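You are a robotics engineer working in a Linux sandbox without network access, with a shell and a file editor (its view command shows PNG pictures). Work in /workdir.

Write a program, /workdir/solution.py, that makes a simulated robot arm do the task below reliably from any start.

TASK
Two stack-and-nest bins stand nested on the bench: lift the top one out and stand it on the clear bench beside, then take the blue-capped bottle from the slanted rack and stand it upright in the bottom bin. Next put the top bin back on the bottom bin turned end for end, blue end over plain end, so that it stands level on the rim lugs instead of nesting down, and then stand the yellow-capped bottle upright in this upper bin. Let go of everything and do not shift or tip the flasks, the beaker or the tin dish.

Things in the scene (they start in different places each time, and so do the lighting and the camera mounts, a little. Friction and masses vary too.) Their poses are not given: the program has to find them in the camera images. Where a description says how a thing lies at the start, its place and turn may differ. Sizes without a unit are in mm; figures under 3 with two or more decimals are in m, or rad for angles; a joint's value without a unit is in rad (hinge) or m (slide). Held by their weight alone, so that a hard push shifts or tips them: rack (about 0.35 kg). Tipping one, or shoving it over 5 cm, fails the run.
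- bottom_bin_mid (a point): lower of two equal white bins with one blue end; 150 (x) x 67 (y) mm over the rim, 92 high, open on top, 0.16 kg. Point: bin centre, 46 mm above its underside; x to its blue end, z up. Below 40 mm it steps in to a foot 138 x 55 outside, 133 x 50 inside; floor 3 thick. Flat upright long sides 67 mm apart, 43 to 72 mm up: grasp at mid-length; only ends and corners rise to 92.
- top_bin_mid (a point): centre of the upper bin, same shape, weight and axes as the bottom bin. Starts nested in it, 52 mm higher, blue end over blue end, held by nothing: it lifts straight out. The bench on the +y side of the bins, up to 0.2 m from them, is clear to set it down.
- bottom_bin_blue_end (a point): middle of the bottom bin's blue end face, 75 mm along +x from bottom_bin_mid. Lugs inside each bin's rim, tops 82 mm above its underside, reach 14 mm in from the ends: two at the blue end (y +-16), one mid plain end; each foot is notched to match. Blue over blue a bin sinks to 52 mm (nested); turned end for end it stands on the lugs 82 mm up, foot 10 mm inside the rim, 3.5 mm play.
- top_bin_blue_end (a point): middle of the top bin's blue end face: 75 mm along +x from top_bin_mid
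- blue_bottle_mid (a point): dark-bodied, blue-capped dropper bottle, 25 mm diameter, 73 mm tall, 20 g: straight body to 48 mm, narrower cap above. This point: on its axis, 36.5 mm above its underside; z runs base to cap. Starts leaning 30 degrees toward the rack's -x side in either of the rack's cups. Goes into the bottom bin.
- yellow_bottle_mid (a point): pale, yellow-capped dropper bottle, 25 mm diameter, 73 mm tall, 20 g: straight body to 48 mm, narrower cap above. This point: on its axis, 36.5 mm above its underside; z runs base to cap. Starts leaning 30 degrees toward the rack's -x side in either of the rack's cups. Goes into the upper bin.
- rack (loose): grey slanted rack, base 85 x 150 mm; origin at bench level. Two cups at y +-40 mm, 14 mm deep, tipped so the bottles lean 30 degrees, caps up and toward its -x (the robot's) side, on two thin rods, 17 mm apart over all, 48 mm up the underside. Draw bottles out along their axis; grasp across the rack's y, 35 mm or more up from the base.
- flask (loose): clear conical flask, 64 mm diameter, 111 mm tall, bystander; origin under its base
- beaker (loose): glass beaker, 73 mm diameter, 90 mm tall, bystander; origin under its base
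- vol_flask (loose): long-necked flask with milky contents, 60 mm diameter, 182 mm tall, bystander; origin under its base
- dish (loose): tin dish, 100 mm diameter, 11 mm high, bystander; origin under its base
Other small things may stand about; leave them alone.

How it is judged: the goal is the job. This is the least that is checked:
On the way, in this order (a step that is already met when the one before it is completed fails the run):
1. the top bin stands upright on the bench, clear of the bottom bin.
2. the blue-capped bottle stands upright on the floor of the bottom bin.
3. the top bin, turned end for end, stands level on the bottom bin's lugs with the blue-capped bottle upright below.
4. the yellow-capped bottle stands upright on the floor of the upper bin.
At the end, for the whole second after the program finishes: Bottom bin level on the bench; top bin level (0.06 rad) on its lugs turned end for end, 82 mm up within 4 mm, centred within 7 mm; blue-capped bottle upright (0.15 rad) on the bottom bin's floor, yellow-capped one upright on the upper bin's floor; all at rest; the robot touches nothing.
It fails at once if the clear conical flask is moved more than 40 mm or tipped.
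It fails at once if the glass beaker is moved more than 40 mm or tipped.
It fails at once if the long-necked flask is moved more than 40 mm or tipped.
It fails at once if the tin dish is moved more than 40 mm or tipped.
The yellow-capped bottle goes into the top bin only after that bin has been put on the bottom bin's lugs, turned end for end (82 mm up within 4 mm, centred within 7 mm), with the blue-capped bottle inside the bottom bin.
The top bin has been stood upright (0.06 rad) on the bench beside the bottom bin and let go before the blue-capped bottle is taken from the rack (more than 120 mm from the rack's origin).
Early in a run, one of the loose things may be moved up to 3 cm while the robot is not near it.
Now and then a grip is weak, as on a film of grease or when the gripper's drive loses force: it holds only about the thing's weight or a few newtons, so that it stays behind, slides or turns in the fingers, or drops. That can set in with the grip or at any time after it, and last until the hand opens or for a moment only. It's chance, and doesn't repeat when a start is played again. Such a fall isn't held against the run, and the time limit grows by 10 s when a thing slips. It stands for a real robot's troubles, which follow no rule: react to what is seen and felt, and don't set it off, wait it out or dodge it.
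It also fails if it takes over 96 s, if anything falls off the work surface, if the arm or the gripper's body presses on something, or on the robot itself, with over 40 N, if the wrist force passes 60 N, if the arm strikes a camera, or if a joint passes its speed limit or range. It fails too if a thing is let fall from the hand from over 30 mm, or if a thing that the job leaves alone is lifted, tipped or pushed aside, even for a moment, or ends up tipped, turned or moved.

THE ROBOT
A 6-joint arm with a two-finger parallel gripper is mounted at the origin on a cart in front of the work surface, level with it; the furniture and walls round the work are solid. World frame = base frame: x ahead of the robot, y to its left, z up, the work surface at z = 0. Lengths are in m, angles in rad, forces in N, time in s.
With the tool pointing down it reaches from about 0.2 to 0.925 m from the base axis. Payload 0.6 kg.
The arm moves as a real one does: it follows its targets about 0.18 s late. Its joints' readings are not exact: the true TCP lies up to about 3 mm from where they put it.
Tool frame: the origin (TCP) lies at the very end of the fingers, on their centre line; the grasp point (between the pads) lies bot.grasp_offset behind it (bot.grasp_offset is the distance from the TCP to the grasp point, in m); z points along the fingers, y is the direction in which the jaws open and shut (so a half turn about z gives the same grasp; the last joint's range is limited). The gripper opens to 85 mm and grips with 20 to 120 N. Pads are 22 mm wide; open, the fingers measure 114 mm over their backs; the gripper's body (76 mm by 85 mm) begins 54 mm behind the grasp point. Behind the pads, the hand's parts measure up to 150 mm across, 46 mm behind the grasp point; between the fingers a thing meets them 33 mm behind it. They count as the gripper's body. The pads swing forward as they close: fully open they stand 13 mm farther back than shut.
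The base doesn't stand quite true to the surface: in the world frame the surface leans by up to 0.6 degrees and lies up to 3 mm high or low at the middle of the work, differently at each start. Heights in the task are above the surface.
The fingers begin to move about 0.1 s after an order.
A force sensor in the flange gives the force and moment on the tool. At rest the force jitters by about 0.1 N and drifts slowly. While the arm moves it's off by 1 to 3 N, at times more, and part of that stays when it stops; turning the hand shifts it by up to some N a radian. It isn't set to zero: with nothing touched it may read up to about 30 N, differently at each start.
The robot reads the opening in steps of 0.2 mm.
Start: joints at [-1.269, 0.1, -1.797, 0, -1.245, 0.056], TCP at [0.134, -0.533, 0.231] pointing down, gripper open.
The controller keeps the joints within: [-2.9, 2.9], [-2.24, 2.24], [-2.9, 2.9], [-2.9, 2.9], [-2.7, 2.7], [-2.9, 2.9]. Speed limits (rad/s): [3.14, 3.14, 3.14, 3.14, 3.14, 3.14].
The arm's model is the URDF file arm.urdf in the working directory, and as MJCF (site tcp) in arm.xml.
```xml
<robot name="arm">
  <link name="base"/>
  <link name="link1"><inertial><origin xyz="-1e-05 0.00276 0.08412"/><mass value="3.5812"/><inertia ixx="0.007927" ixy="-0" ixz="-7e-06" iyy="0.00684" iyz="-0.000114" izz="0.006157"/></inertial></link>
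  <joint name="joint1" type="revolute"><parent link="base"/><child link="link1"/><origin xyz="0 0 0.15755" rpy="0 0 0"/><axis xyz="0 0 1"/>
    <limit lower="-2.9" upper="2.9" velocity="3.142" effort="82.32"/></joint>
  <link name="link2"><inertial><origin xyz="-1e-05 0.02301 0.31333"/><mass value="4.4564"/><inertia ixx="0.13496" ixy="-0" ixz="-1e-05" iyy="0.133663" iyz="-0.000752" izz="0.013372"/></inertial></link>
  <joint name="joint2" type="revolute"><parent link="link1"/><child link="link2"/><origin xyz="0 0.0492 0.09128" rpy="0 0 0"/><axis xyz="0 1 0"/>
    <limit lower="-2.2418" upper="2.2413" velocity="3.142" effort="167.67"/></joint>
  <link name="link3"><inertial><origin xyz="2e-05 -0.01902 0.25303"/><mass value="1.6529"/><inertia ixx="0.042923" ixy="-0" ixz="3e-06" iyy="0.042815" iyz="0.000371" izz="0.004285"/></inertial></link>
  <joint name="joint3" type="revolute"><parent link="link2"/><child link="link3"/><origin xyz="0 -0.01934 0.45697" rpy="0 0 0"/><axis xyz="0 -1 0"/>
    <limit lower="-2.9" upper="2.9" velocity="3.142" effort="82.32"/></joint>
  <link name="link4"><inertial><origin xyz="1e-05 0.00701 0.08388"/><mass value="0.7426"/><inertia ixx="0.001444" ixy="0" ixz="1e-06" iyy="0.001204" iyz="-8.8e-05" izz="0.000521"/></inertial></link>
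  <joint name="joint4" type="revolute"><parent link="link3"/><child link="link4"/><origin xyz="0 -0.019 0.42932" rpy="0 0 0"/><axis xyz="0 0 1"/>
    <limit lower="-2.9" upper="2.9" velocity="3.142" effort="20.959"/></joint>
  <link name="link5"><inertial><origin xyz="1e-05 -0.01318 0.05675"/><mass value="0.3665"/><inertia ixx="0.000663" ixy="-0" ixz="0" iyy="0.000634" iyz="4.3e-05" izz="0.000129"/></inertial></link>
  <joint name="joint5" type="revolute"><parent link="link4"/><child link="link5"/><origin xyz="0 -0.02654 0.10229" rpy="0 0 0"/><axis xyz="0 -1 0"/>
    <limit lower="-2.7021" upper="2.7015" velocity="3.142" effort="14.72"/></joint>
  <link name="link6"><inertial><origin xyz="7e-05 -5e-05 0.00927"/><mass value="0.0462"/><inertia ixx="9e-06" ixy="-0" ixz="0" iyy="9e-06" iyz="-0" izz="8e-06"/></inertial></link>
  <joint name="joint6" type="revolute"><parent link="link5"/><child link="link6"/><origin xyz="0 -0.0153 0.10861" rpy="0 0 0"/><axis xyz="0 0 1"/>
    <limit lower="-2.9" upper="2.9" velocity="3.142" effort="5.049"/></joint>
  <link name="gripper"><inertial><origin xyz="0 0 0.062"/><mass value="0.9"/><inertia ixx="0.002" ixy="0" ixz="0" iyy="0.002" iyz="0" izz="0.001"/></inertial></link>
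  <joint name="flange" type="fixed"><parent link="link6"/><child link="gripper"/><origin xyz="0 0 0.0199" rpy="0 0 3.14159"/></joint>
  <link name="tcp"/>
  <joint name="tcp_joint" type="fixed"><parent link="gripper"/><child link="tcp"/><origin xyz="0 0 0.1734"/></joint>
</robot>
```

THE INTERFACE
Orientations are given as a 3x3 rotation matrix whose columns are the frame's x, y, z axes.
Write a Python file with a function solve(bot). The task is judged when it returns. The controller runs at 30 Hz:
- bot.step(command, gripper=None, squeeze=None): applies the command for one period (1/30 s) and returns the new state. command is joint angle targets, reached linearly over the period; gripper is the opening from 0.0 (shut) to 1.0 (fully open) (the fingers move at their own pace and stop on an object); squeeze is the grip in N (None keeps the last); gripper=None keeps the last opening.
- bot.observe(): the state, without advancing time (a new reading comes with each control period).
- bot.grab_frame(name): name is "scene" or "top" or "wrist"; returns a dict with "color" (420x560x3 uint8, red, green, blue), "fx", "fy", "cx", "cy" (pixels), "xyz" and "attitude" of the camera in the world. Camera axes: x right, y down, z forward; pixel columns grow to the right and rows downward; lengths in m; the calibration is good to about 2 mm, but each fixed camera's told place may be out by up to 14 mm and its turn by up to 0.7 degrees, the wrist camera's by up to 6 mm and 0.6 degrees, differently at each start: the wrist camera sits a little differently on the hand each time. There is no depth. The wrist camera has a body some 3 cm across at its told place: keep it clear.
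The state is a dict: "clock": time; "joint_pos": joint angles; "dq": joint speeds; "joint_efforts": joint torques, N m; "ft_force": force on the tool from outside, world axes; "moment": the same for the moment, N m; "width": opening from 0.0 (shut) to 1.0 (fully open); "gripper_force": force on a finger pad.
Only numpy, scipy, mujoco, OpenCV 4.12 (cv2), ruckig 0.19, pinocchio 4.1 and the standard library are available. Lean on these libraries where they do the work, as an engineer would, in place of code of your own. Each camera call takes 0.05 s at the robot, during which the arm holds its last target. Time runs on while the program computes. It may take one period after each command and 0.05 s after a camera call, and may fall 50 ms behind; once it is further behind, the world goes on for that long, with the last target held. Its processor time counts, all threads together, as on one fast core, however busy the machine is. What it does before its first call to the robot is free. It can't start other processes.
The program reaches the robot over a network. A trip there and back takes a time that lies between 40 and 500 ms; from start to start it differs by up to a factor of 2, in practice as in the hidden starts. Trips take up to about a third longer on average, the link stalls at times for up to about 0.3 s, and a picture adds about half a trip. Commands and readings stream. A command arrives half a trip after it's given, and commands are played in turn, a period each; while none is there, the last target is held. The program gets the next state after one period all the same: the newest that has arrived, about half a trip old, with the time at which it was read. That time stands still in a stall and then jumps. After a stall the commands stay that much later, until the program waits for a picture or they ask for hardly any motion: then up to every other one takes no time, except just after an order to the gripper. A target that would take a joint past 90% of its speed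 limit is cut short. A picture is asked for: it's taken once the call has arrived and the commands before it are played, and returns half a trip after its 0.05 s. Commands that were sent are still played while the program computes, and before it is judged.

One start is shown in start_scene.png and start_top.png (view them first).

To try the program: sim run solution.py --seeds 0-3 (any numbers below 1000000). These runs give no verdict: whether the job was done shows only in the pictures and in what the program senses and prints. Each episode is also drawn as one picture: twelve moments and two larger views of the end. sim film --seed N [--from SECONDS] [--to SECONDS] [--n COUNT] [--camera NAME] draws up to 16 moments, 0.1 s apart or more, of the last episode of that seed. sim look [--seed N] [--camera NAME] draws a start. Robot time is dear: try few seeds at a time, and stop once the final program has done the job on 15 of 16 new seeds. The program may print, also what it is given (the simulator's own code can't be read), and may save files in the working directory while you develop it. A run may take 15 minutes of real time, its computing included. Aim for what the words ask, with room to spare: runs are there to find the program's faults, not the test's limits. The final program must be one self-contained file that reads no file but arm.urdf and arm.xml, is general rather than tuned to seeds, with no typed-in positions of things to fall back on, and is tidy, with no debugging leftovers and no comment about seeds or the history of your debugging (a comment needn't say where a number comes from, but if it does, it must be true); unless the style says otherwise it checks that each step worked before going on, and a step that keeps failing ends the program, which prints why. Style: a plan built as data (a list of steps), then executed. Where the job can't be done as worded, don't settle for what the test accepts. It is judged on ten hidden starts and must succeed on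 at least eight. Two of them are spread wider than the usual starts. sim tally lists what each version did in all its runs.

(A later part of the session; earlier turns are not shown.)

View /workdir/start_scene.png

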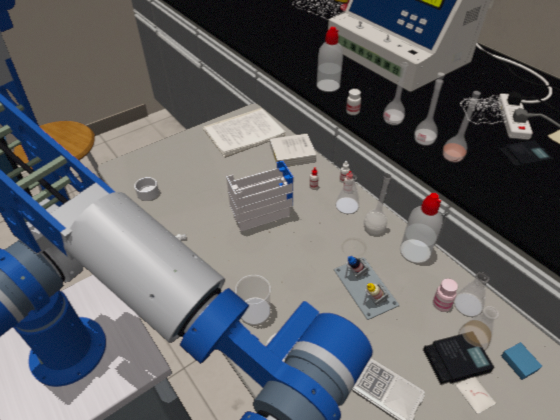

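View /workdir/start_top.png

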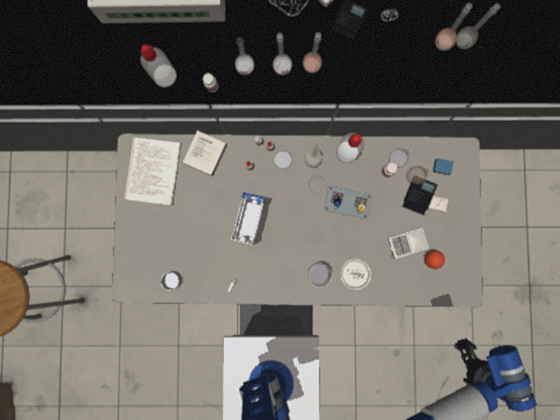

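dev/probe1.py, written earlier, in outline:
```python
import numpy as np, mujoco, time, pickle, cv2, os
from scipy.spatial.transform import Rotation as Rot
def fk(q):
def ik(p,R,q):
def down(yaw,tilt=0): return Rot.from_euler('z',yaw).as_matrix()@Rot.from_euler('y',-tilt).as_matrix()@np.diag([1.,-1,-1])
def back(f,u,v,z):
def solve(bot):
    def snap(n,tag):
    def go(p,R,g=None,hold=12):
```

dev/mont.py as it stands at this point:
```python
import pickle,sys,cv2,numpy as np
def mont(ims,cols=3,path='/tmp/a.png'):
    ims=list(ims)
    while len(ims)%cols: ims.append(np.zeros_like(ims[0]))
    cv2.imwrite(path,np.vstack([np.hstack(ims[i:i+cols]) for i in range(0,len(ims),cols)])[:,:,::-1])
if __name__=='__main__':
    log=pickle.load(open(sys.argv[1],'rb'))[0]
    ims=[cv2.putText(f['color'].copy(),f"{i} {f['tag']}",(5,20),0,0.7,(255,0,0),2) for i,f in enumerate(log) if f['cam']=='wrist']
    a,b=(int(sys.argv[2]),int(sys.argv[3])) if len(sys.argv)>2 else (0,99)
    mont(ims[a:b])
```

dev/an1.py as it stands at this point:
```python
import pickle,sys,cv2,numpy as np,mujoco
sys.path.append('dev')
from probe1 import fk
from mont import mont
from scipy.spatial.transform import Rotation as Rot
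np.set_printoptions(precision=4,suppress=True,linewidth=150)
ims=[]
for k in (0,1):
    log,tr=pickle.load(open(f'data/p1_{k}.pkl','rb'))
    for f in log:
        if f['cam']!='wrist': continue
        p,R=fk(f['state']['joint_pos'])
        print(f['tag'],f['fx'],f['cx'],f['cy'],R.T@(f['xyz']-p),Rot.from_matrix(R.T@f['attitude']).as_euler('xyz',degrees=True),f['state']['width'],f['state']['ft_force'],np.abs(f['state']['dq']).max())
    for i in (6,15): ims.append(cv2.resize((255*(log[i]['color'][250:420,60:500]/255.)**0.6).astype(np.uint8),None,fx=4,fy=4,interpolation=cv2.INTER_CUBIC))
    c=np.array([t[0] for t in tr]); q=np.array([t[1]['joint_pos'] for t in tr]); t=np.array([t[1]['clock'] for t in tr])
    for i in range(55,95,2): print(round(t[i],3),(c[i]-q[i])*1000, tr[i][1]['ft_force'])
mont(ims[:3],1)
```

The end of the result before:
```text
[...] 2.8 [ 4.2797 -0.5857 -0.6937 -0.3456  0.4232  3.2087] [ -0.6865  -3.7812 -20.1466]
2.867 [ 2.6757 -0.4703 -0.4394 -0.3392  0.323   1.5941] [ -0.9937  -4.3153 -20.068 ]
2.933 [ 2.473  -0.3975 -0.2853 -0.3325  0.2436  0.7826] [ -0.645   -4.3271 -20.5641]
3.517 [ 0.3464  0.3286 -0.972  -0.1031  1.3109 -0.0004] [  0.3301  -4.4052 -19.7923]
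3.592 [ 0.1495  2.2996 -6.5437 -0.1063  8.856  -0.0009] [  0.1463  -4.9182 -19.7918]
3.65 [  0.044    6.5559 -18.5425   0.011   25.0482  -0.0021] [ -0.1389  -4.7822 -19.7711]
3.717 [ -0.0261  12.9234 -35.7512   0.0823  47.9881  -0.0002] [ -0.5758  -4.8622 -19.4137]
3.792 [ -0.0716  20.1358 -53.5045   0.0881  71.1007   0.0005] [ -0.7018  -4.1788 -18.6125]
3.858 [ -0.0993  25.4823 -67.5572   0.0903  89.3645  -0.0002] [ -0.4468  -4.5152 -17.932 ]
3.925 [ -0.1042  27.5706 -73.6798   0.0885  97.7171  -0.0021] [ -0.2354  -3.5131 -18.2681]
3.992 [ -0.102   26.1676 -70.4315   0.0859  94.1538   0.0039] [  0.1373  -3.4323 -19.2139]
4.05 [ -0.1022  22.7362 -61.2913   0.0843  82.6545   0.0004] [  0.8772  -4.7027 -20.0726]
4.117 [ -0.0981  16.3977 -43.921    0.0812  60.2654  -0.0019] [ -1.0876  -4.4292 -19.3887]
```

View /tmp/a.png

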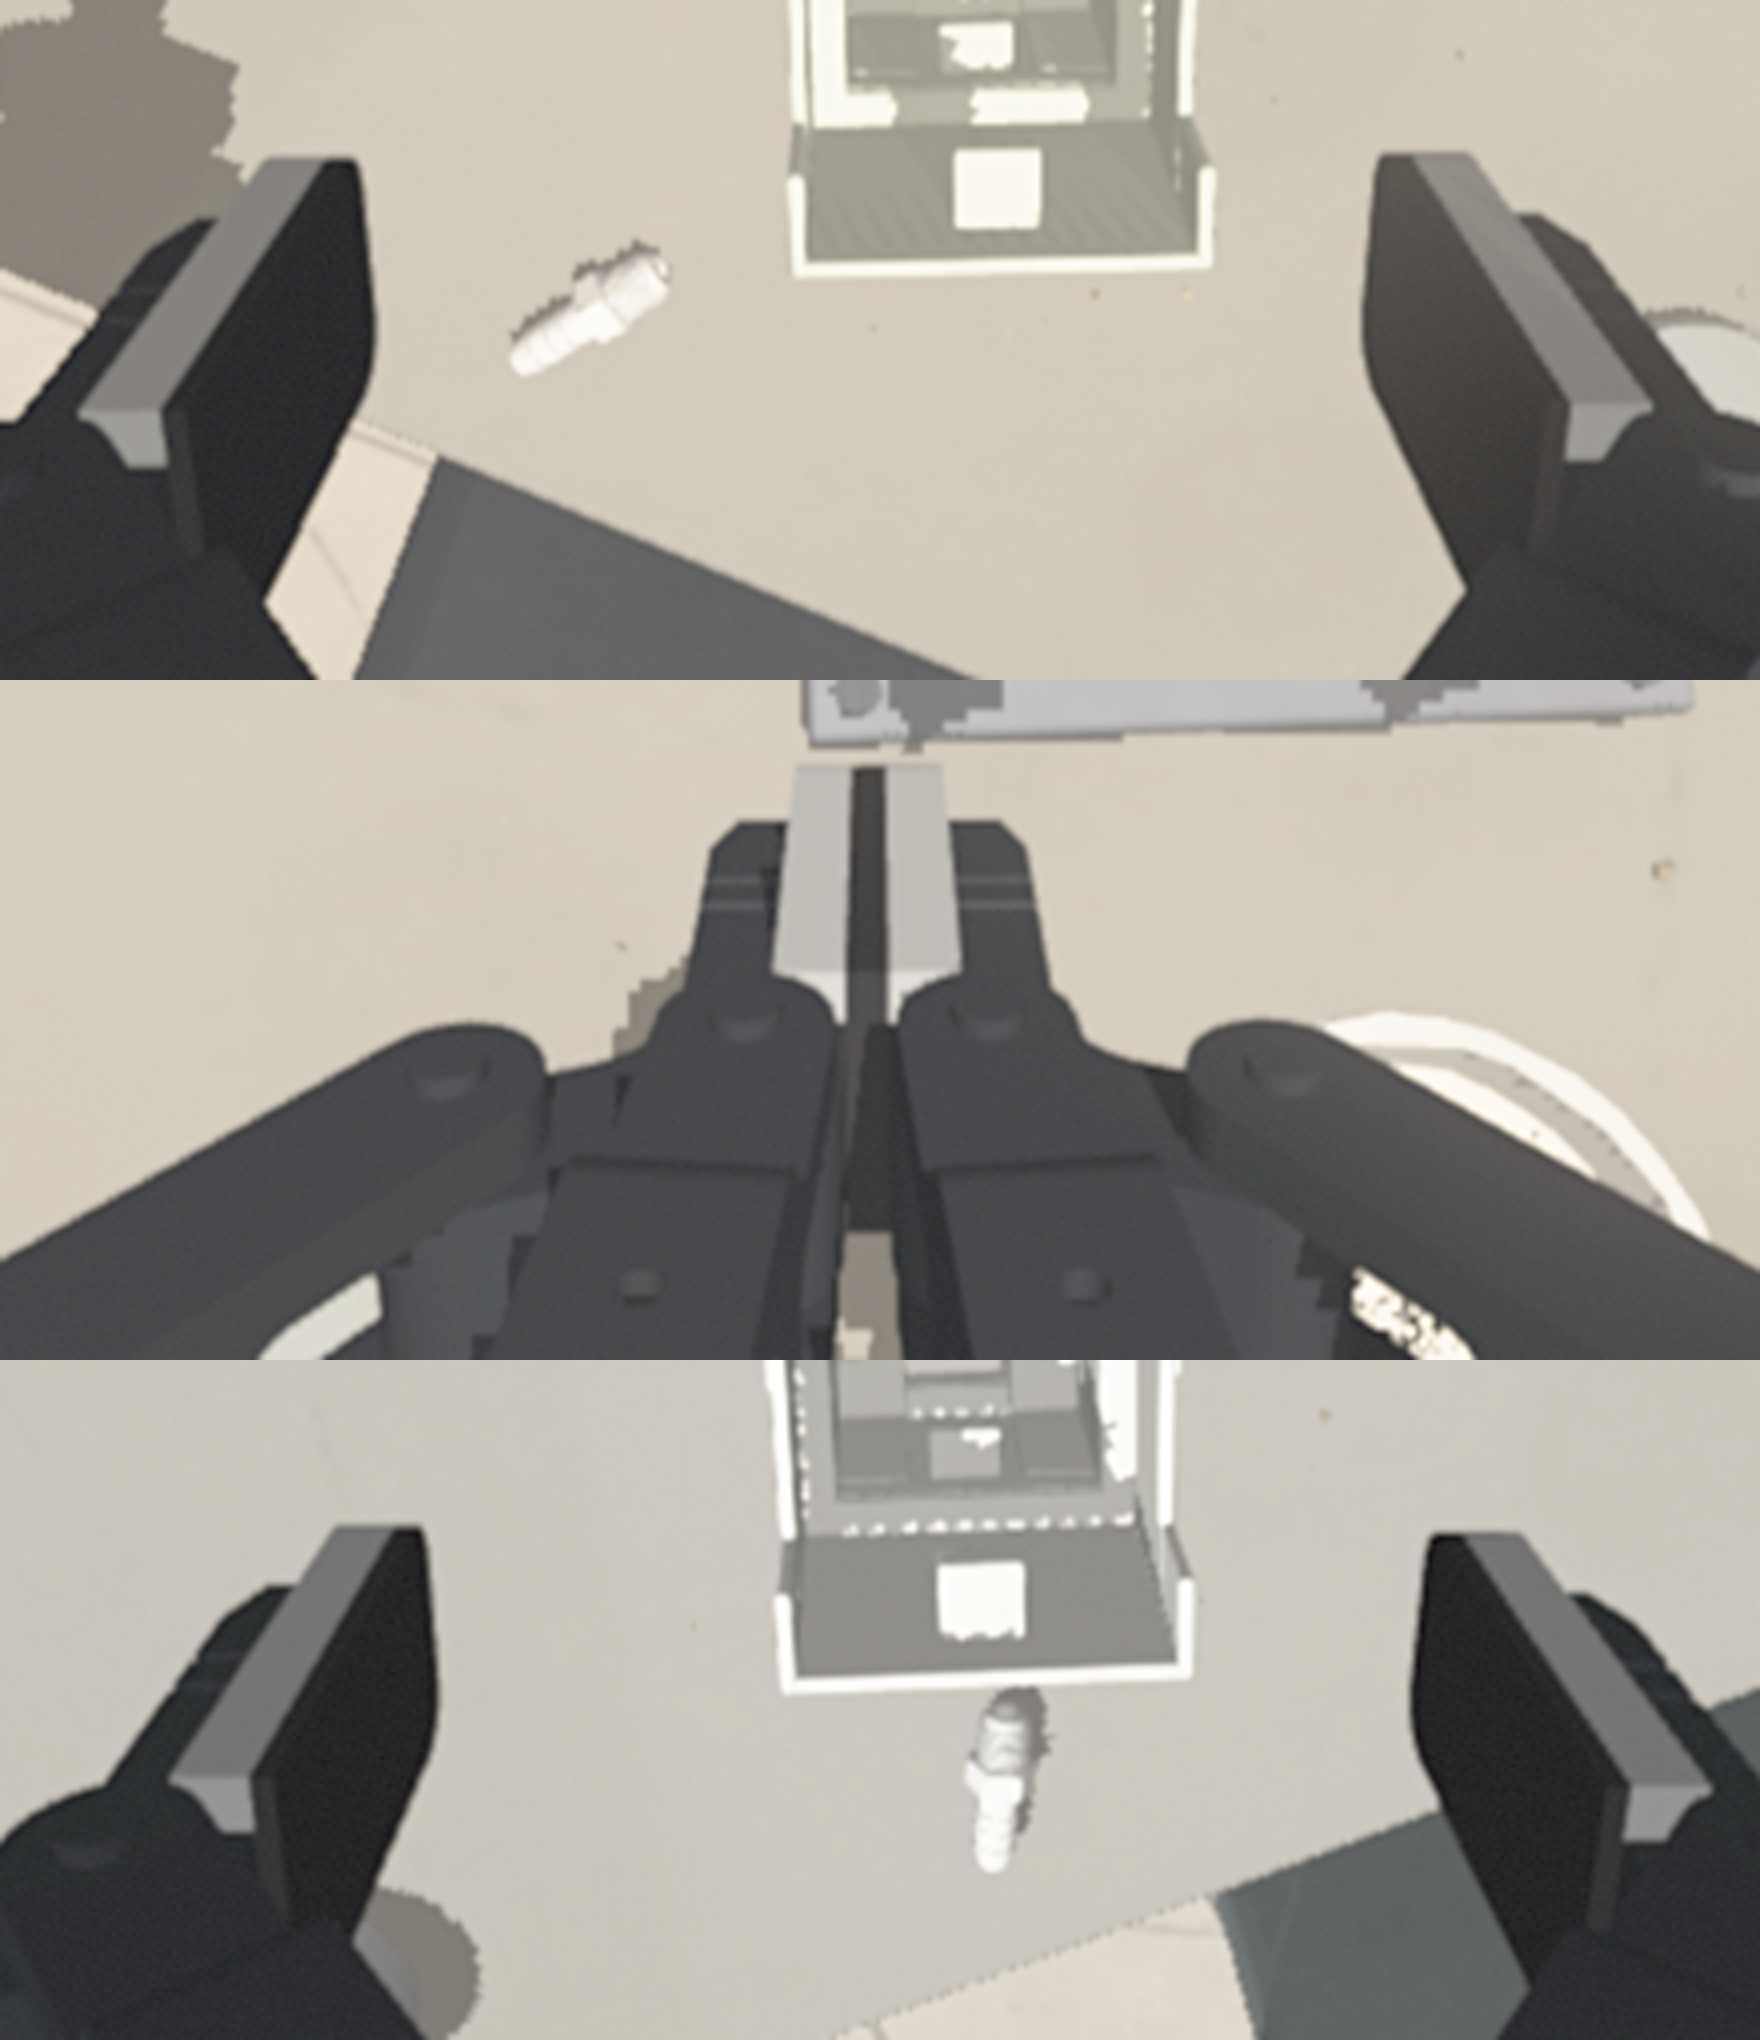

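```bash
cd /workdir; cat > dev/an2.py <<'E'
import pickle,sys,cv2,numpy as np
sys.path.append('dev')
from probe1 import fk
from mont import mont
from scipy.spatial.transform import Rotation as Rot
from scipy.optimize import least_squares
np.set_printoptions(precision=4,suppress=True,linewidth=170)
def T(p,R): M=np.eye(4); M[:3,:3]=R; M[:3,3]=p; return M
def E(x): return T(x[:3],cv2.Rodrigues(np.array(x[3:6],float))[0])
def ap(M,P): return P@M[:3,:3].T+M[:3,3]
def model():
    rows=[]
    def edge(a,b,w,ch,step=4):
        a,b=np.array(a,float),np.array(b,float); L=np.linalg.norm(b-a); n=max(1,int((L-2)/step))
        for s in (np.arange(n)+.5)/n*(L-2)+1: rows.append(np.r_[(a+(b-a)*s/L)/1e3,(b-a)/L,w,ch])
    for sx,ch in((1,1),(-1,0)):
        edge((sx*75,-33,92),(sx*75,33,92),(-sx,0,0),ch); edge((sx*72.5,-30,92),(sx*72.5,30,92),(sx,0,0),ch)
        for sy in(1,-1):
            edge((sx*57,sy*33.5,92),(sx*75,sy*33.5,92),(0,-sy,0),ch); edge((sx*57,sy*31,92),(sx*72,sy*31,92),(0,sy,0),ch)
    for sy in(1,-1):
        edge((-48,sy*33.5,72),(48,sy*33.5,72),(0,-sy,0),0,6); edge((-48,sy*31,72),(48,sy*31,72),(0,sy,0),0,6)
    return np.array(rows)
def proj(f,P,k=np.zeros(4)):
    x=P[:,:2]/P[:,2:]; x=x*(1+k[0]*(x**2).sum(1,keepdims=True))
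    return x*f['fx']*(1+k[1])+[f['cx']+k[2]*100,f['cy']+k[3]*100]
def measure(f,M,C,r,k=np.zeros(4)):
    im=f['color'].astype(np.float32); im=np.dstack([im.mean(2),im[...,2]-im[...,0]])
    u=proj(f,ap(C,M[:,:3]),k); t=proj(f,ap(C,M[:,:3]+1e-4*M[:,3:6]),k)-u; t/=np.linalg.norm(t,axis=1)[:,None]
    n=t[:,::-1]*[1,-1]; w=proj(f,ap(C,M[:,:3]+1e-4*M[:,6:9]),k)-u; n*=np.sign((n*w).sum(1))[:,None]
    s=np.arange(-r-1.5,r+1.6,.5); prof=0
    for a in(-1.5,0,1.5):
        g=(u[:,None]+s[None,:,None]*n[:,None]+a*t[:,None]).astype(np.float32); prof=prof+cv2.remap(im,g[...,0],g[...,1],cv2.INTER_CUBIC,borderMode=cv2.BORDER_REPLICATE)/3
    prof=prof[np.arange(len(M)),:,M[:,9].astype(int)]
    g=(prof[:,3:]-prof[:,:-3]); s=(s[3:]+s[:-3])/2
    sc=np.sqrt(np.maximum(g,0))*np.exp(-.5*(s/r)**2); pk=(g[:,1:-1]>=g[:,2:])&(g[:,1:-1]>=g[:,:-2]); i=(sc[:,1:-1]*pk).argmax(1)+1; I=np.arange(len(M))
    a,b,c=g[I,i-1],g[I,i],g[I,i+1]; d=s[i]+.5*np.clip(.5*(a-c)/np.minimum(a-2*b+c,-1e-6),-1,1)
    ok=(b>8)&(u>3).all(1)&(u<[556,416]).all(1)&pk[I,i-1]
    return u+d[:,None]*n,n,ok
if __name__=='__main__':
  M=model(); ims=[]; data=[]
  for k,(c,yaw) in enumerate([((0.5016,0.1404),0.4665),((0.5132,0.0701),-0.4467)]):
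    log,tr=pickle.load(open(f'data/p1_{k}.pkl','rb')); p,R=fk(log[2]['state']['joint_pos']); X=np.linalg.inv(T(p,R))@T(log[2]['xyz'],log[2]['attitude'])
    B0=E([*c,0.052,0,0,yaw]); fs=[f for f in log if f['tag'].startswith('b_')]; D=[]
    for f in fs:
        W=T(f['xyz'],f['attitude']); Ci=np.linalg.inv(W); best=None
        for dx in np.arange(-.018,.019,.006):
          for dy in np.arange(-.018,.019,.006):
            B=B0@E([dx,dy,0,0,0,0])
            for r in (8,4):
                q,n,ok=measure(f,M,Ci@B,r)
                res=lambda x:np.r_[((proj(f,ap(Ci@B@E(x),M[:,:3]))-q)*n).sum(1)*ok,x[3:5]*300,x[2]*300]
                s=least_squares(res,np.zeros(6),loss='cauchy',f_scale=r/4,max_nfev=6,x_scale=[.001]*3+[.01]*3); B=B@E(s.x)
            sc=((np.abs(s.fun[:-3])<1)&ok).sum()
            if best is None or sc>best[0]: best=(sc,B)
        B=best[1]
        for r in (3,2,2):
            q,n,ok=measure(f,M,Ci@B,r)
            res=lambda x:((proj(f,ap(Ci@B@E(x),M[:,:3]))-q)*n).sum(1)*ok
            s=least_squares(res,np.zeros(6),loss='cauchy',f_scale=.4,x_scale=[.001]*3+[.01]*3); B=B@E(s.x)
        print(k,f['tag'],B[:3,3]*1000,Rot.from_matrix(B[:3,:3]).as_euler('xyz',degrees=True),ok.mean(),np.median(np.abs(s.fun[ok])))
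        im=cv2.resize(f['color'],None,fx=2,fy=2,interpolation=cv2.INTER_CUBIC)
        for u in proj(f,ap(Ci@B,M[:,:3])): cv2.circle(im,tuple(np.round(u*2+.5).astype(int)),1,(255,0,0),-1)
        ims.append(im[:700,200:950]); D.append((f,W@np.linalg.inv(X),q,n,ok&(np.abs(s.fun)<1.5)))
    data.append((X,B,D))
  mont(ims[1:7],3)
  pickle.dump(data,open('/tmp/ba.pkl','wb'))
E
time python3 dev/an2.py
```

View /tmp/a.png

```text
0 b_high [510.4412 131.5345  54.6523] [ 0.8963 -0.3229 27.9064] 1.0 0.20802885829769732
0 b_mid [510.4489 130.4559  54.2137] [ 0.5886 -0.0088 27.8518] 1.0 0.1867398366675843
0 b_low [510.9362 130.6395  55.073 ] [ 0.4176 -0.0889 27.8005] 0.7027027027027027 0.21143637985425423
0 b_90 [511.9225 120.8712  53.9265] [ 0.1359  0.3547 27.8431] 0.8581081081081081 0.13599307531762234
0 b_-90 [518.9647 131.5885  53.8861] [ 0.4791  0.2397 27.8646] 1.0 0.20896615295249898
0 b_side [509.7805 122.2932  54.3807] [ 0.3355  0.6605 27.6815] 0.9864864864864865 0.23702871206208376
0 b_180 [521.7225 126.2815  54.2118] [ 0.2266  0.2545 27.8456] 0.9662162162162162 0.2572940201236944
1 b_high [502.3876  65.1822  52.4369] [  0.5628   0.0998 -23.2784] 1.0 0.16127368830487898
1 b_mid [502.5914  64.987   52.452 ] [  0.4408  -0.1271 -23.318 ] 1.0 0.19147759604738165
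1 b_low [502.7147  65.0473  52.5922] [  0.4065  -0.3038 -23.2667] 0.8581081081081081 0.16450966729292413
1 b_90 [505.268   59.0008  52.0392] [  0.7124  -0.2347 -23.2705] 0.9864864864864865 0.15937884101661043
1 b_-90 [508.2262  68.2657  52.007 ] [  0.769    0.5498 -23.2124] 0.8986486486486487 0.1476174439756921
1 b_side [503.6171  58.6995  53.31  ] [  1.8161   0.3692 -22.7432] 0.7297297297297297 0.29238355588373327
1 b_180 [509.3396  59.4853  52.1775] [  0.7949  -0.033  -23.2625] 1.0 0.17187120714615386

real	0m13.879s
user	0m13.801s
sys	0m0.192s
```

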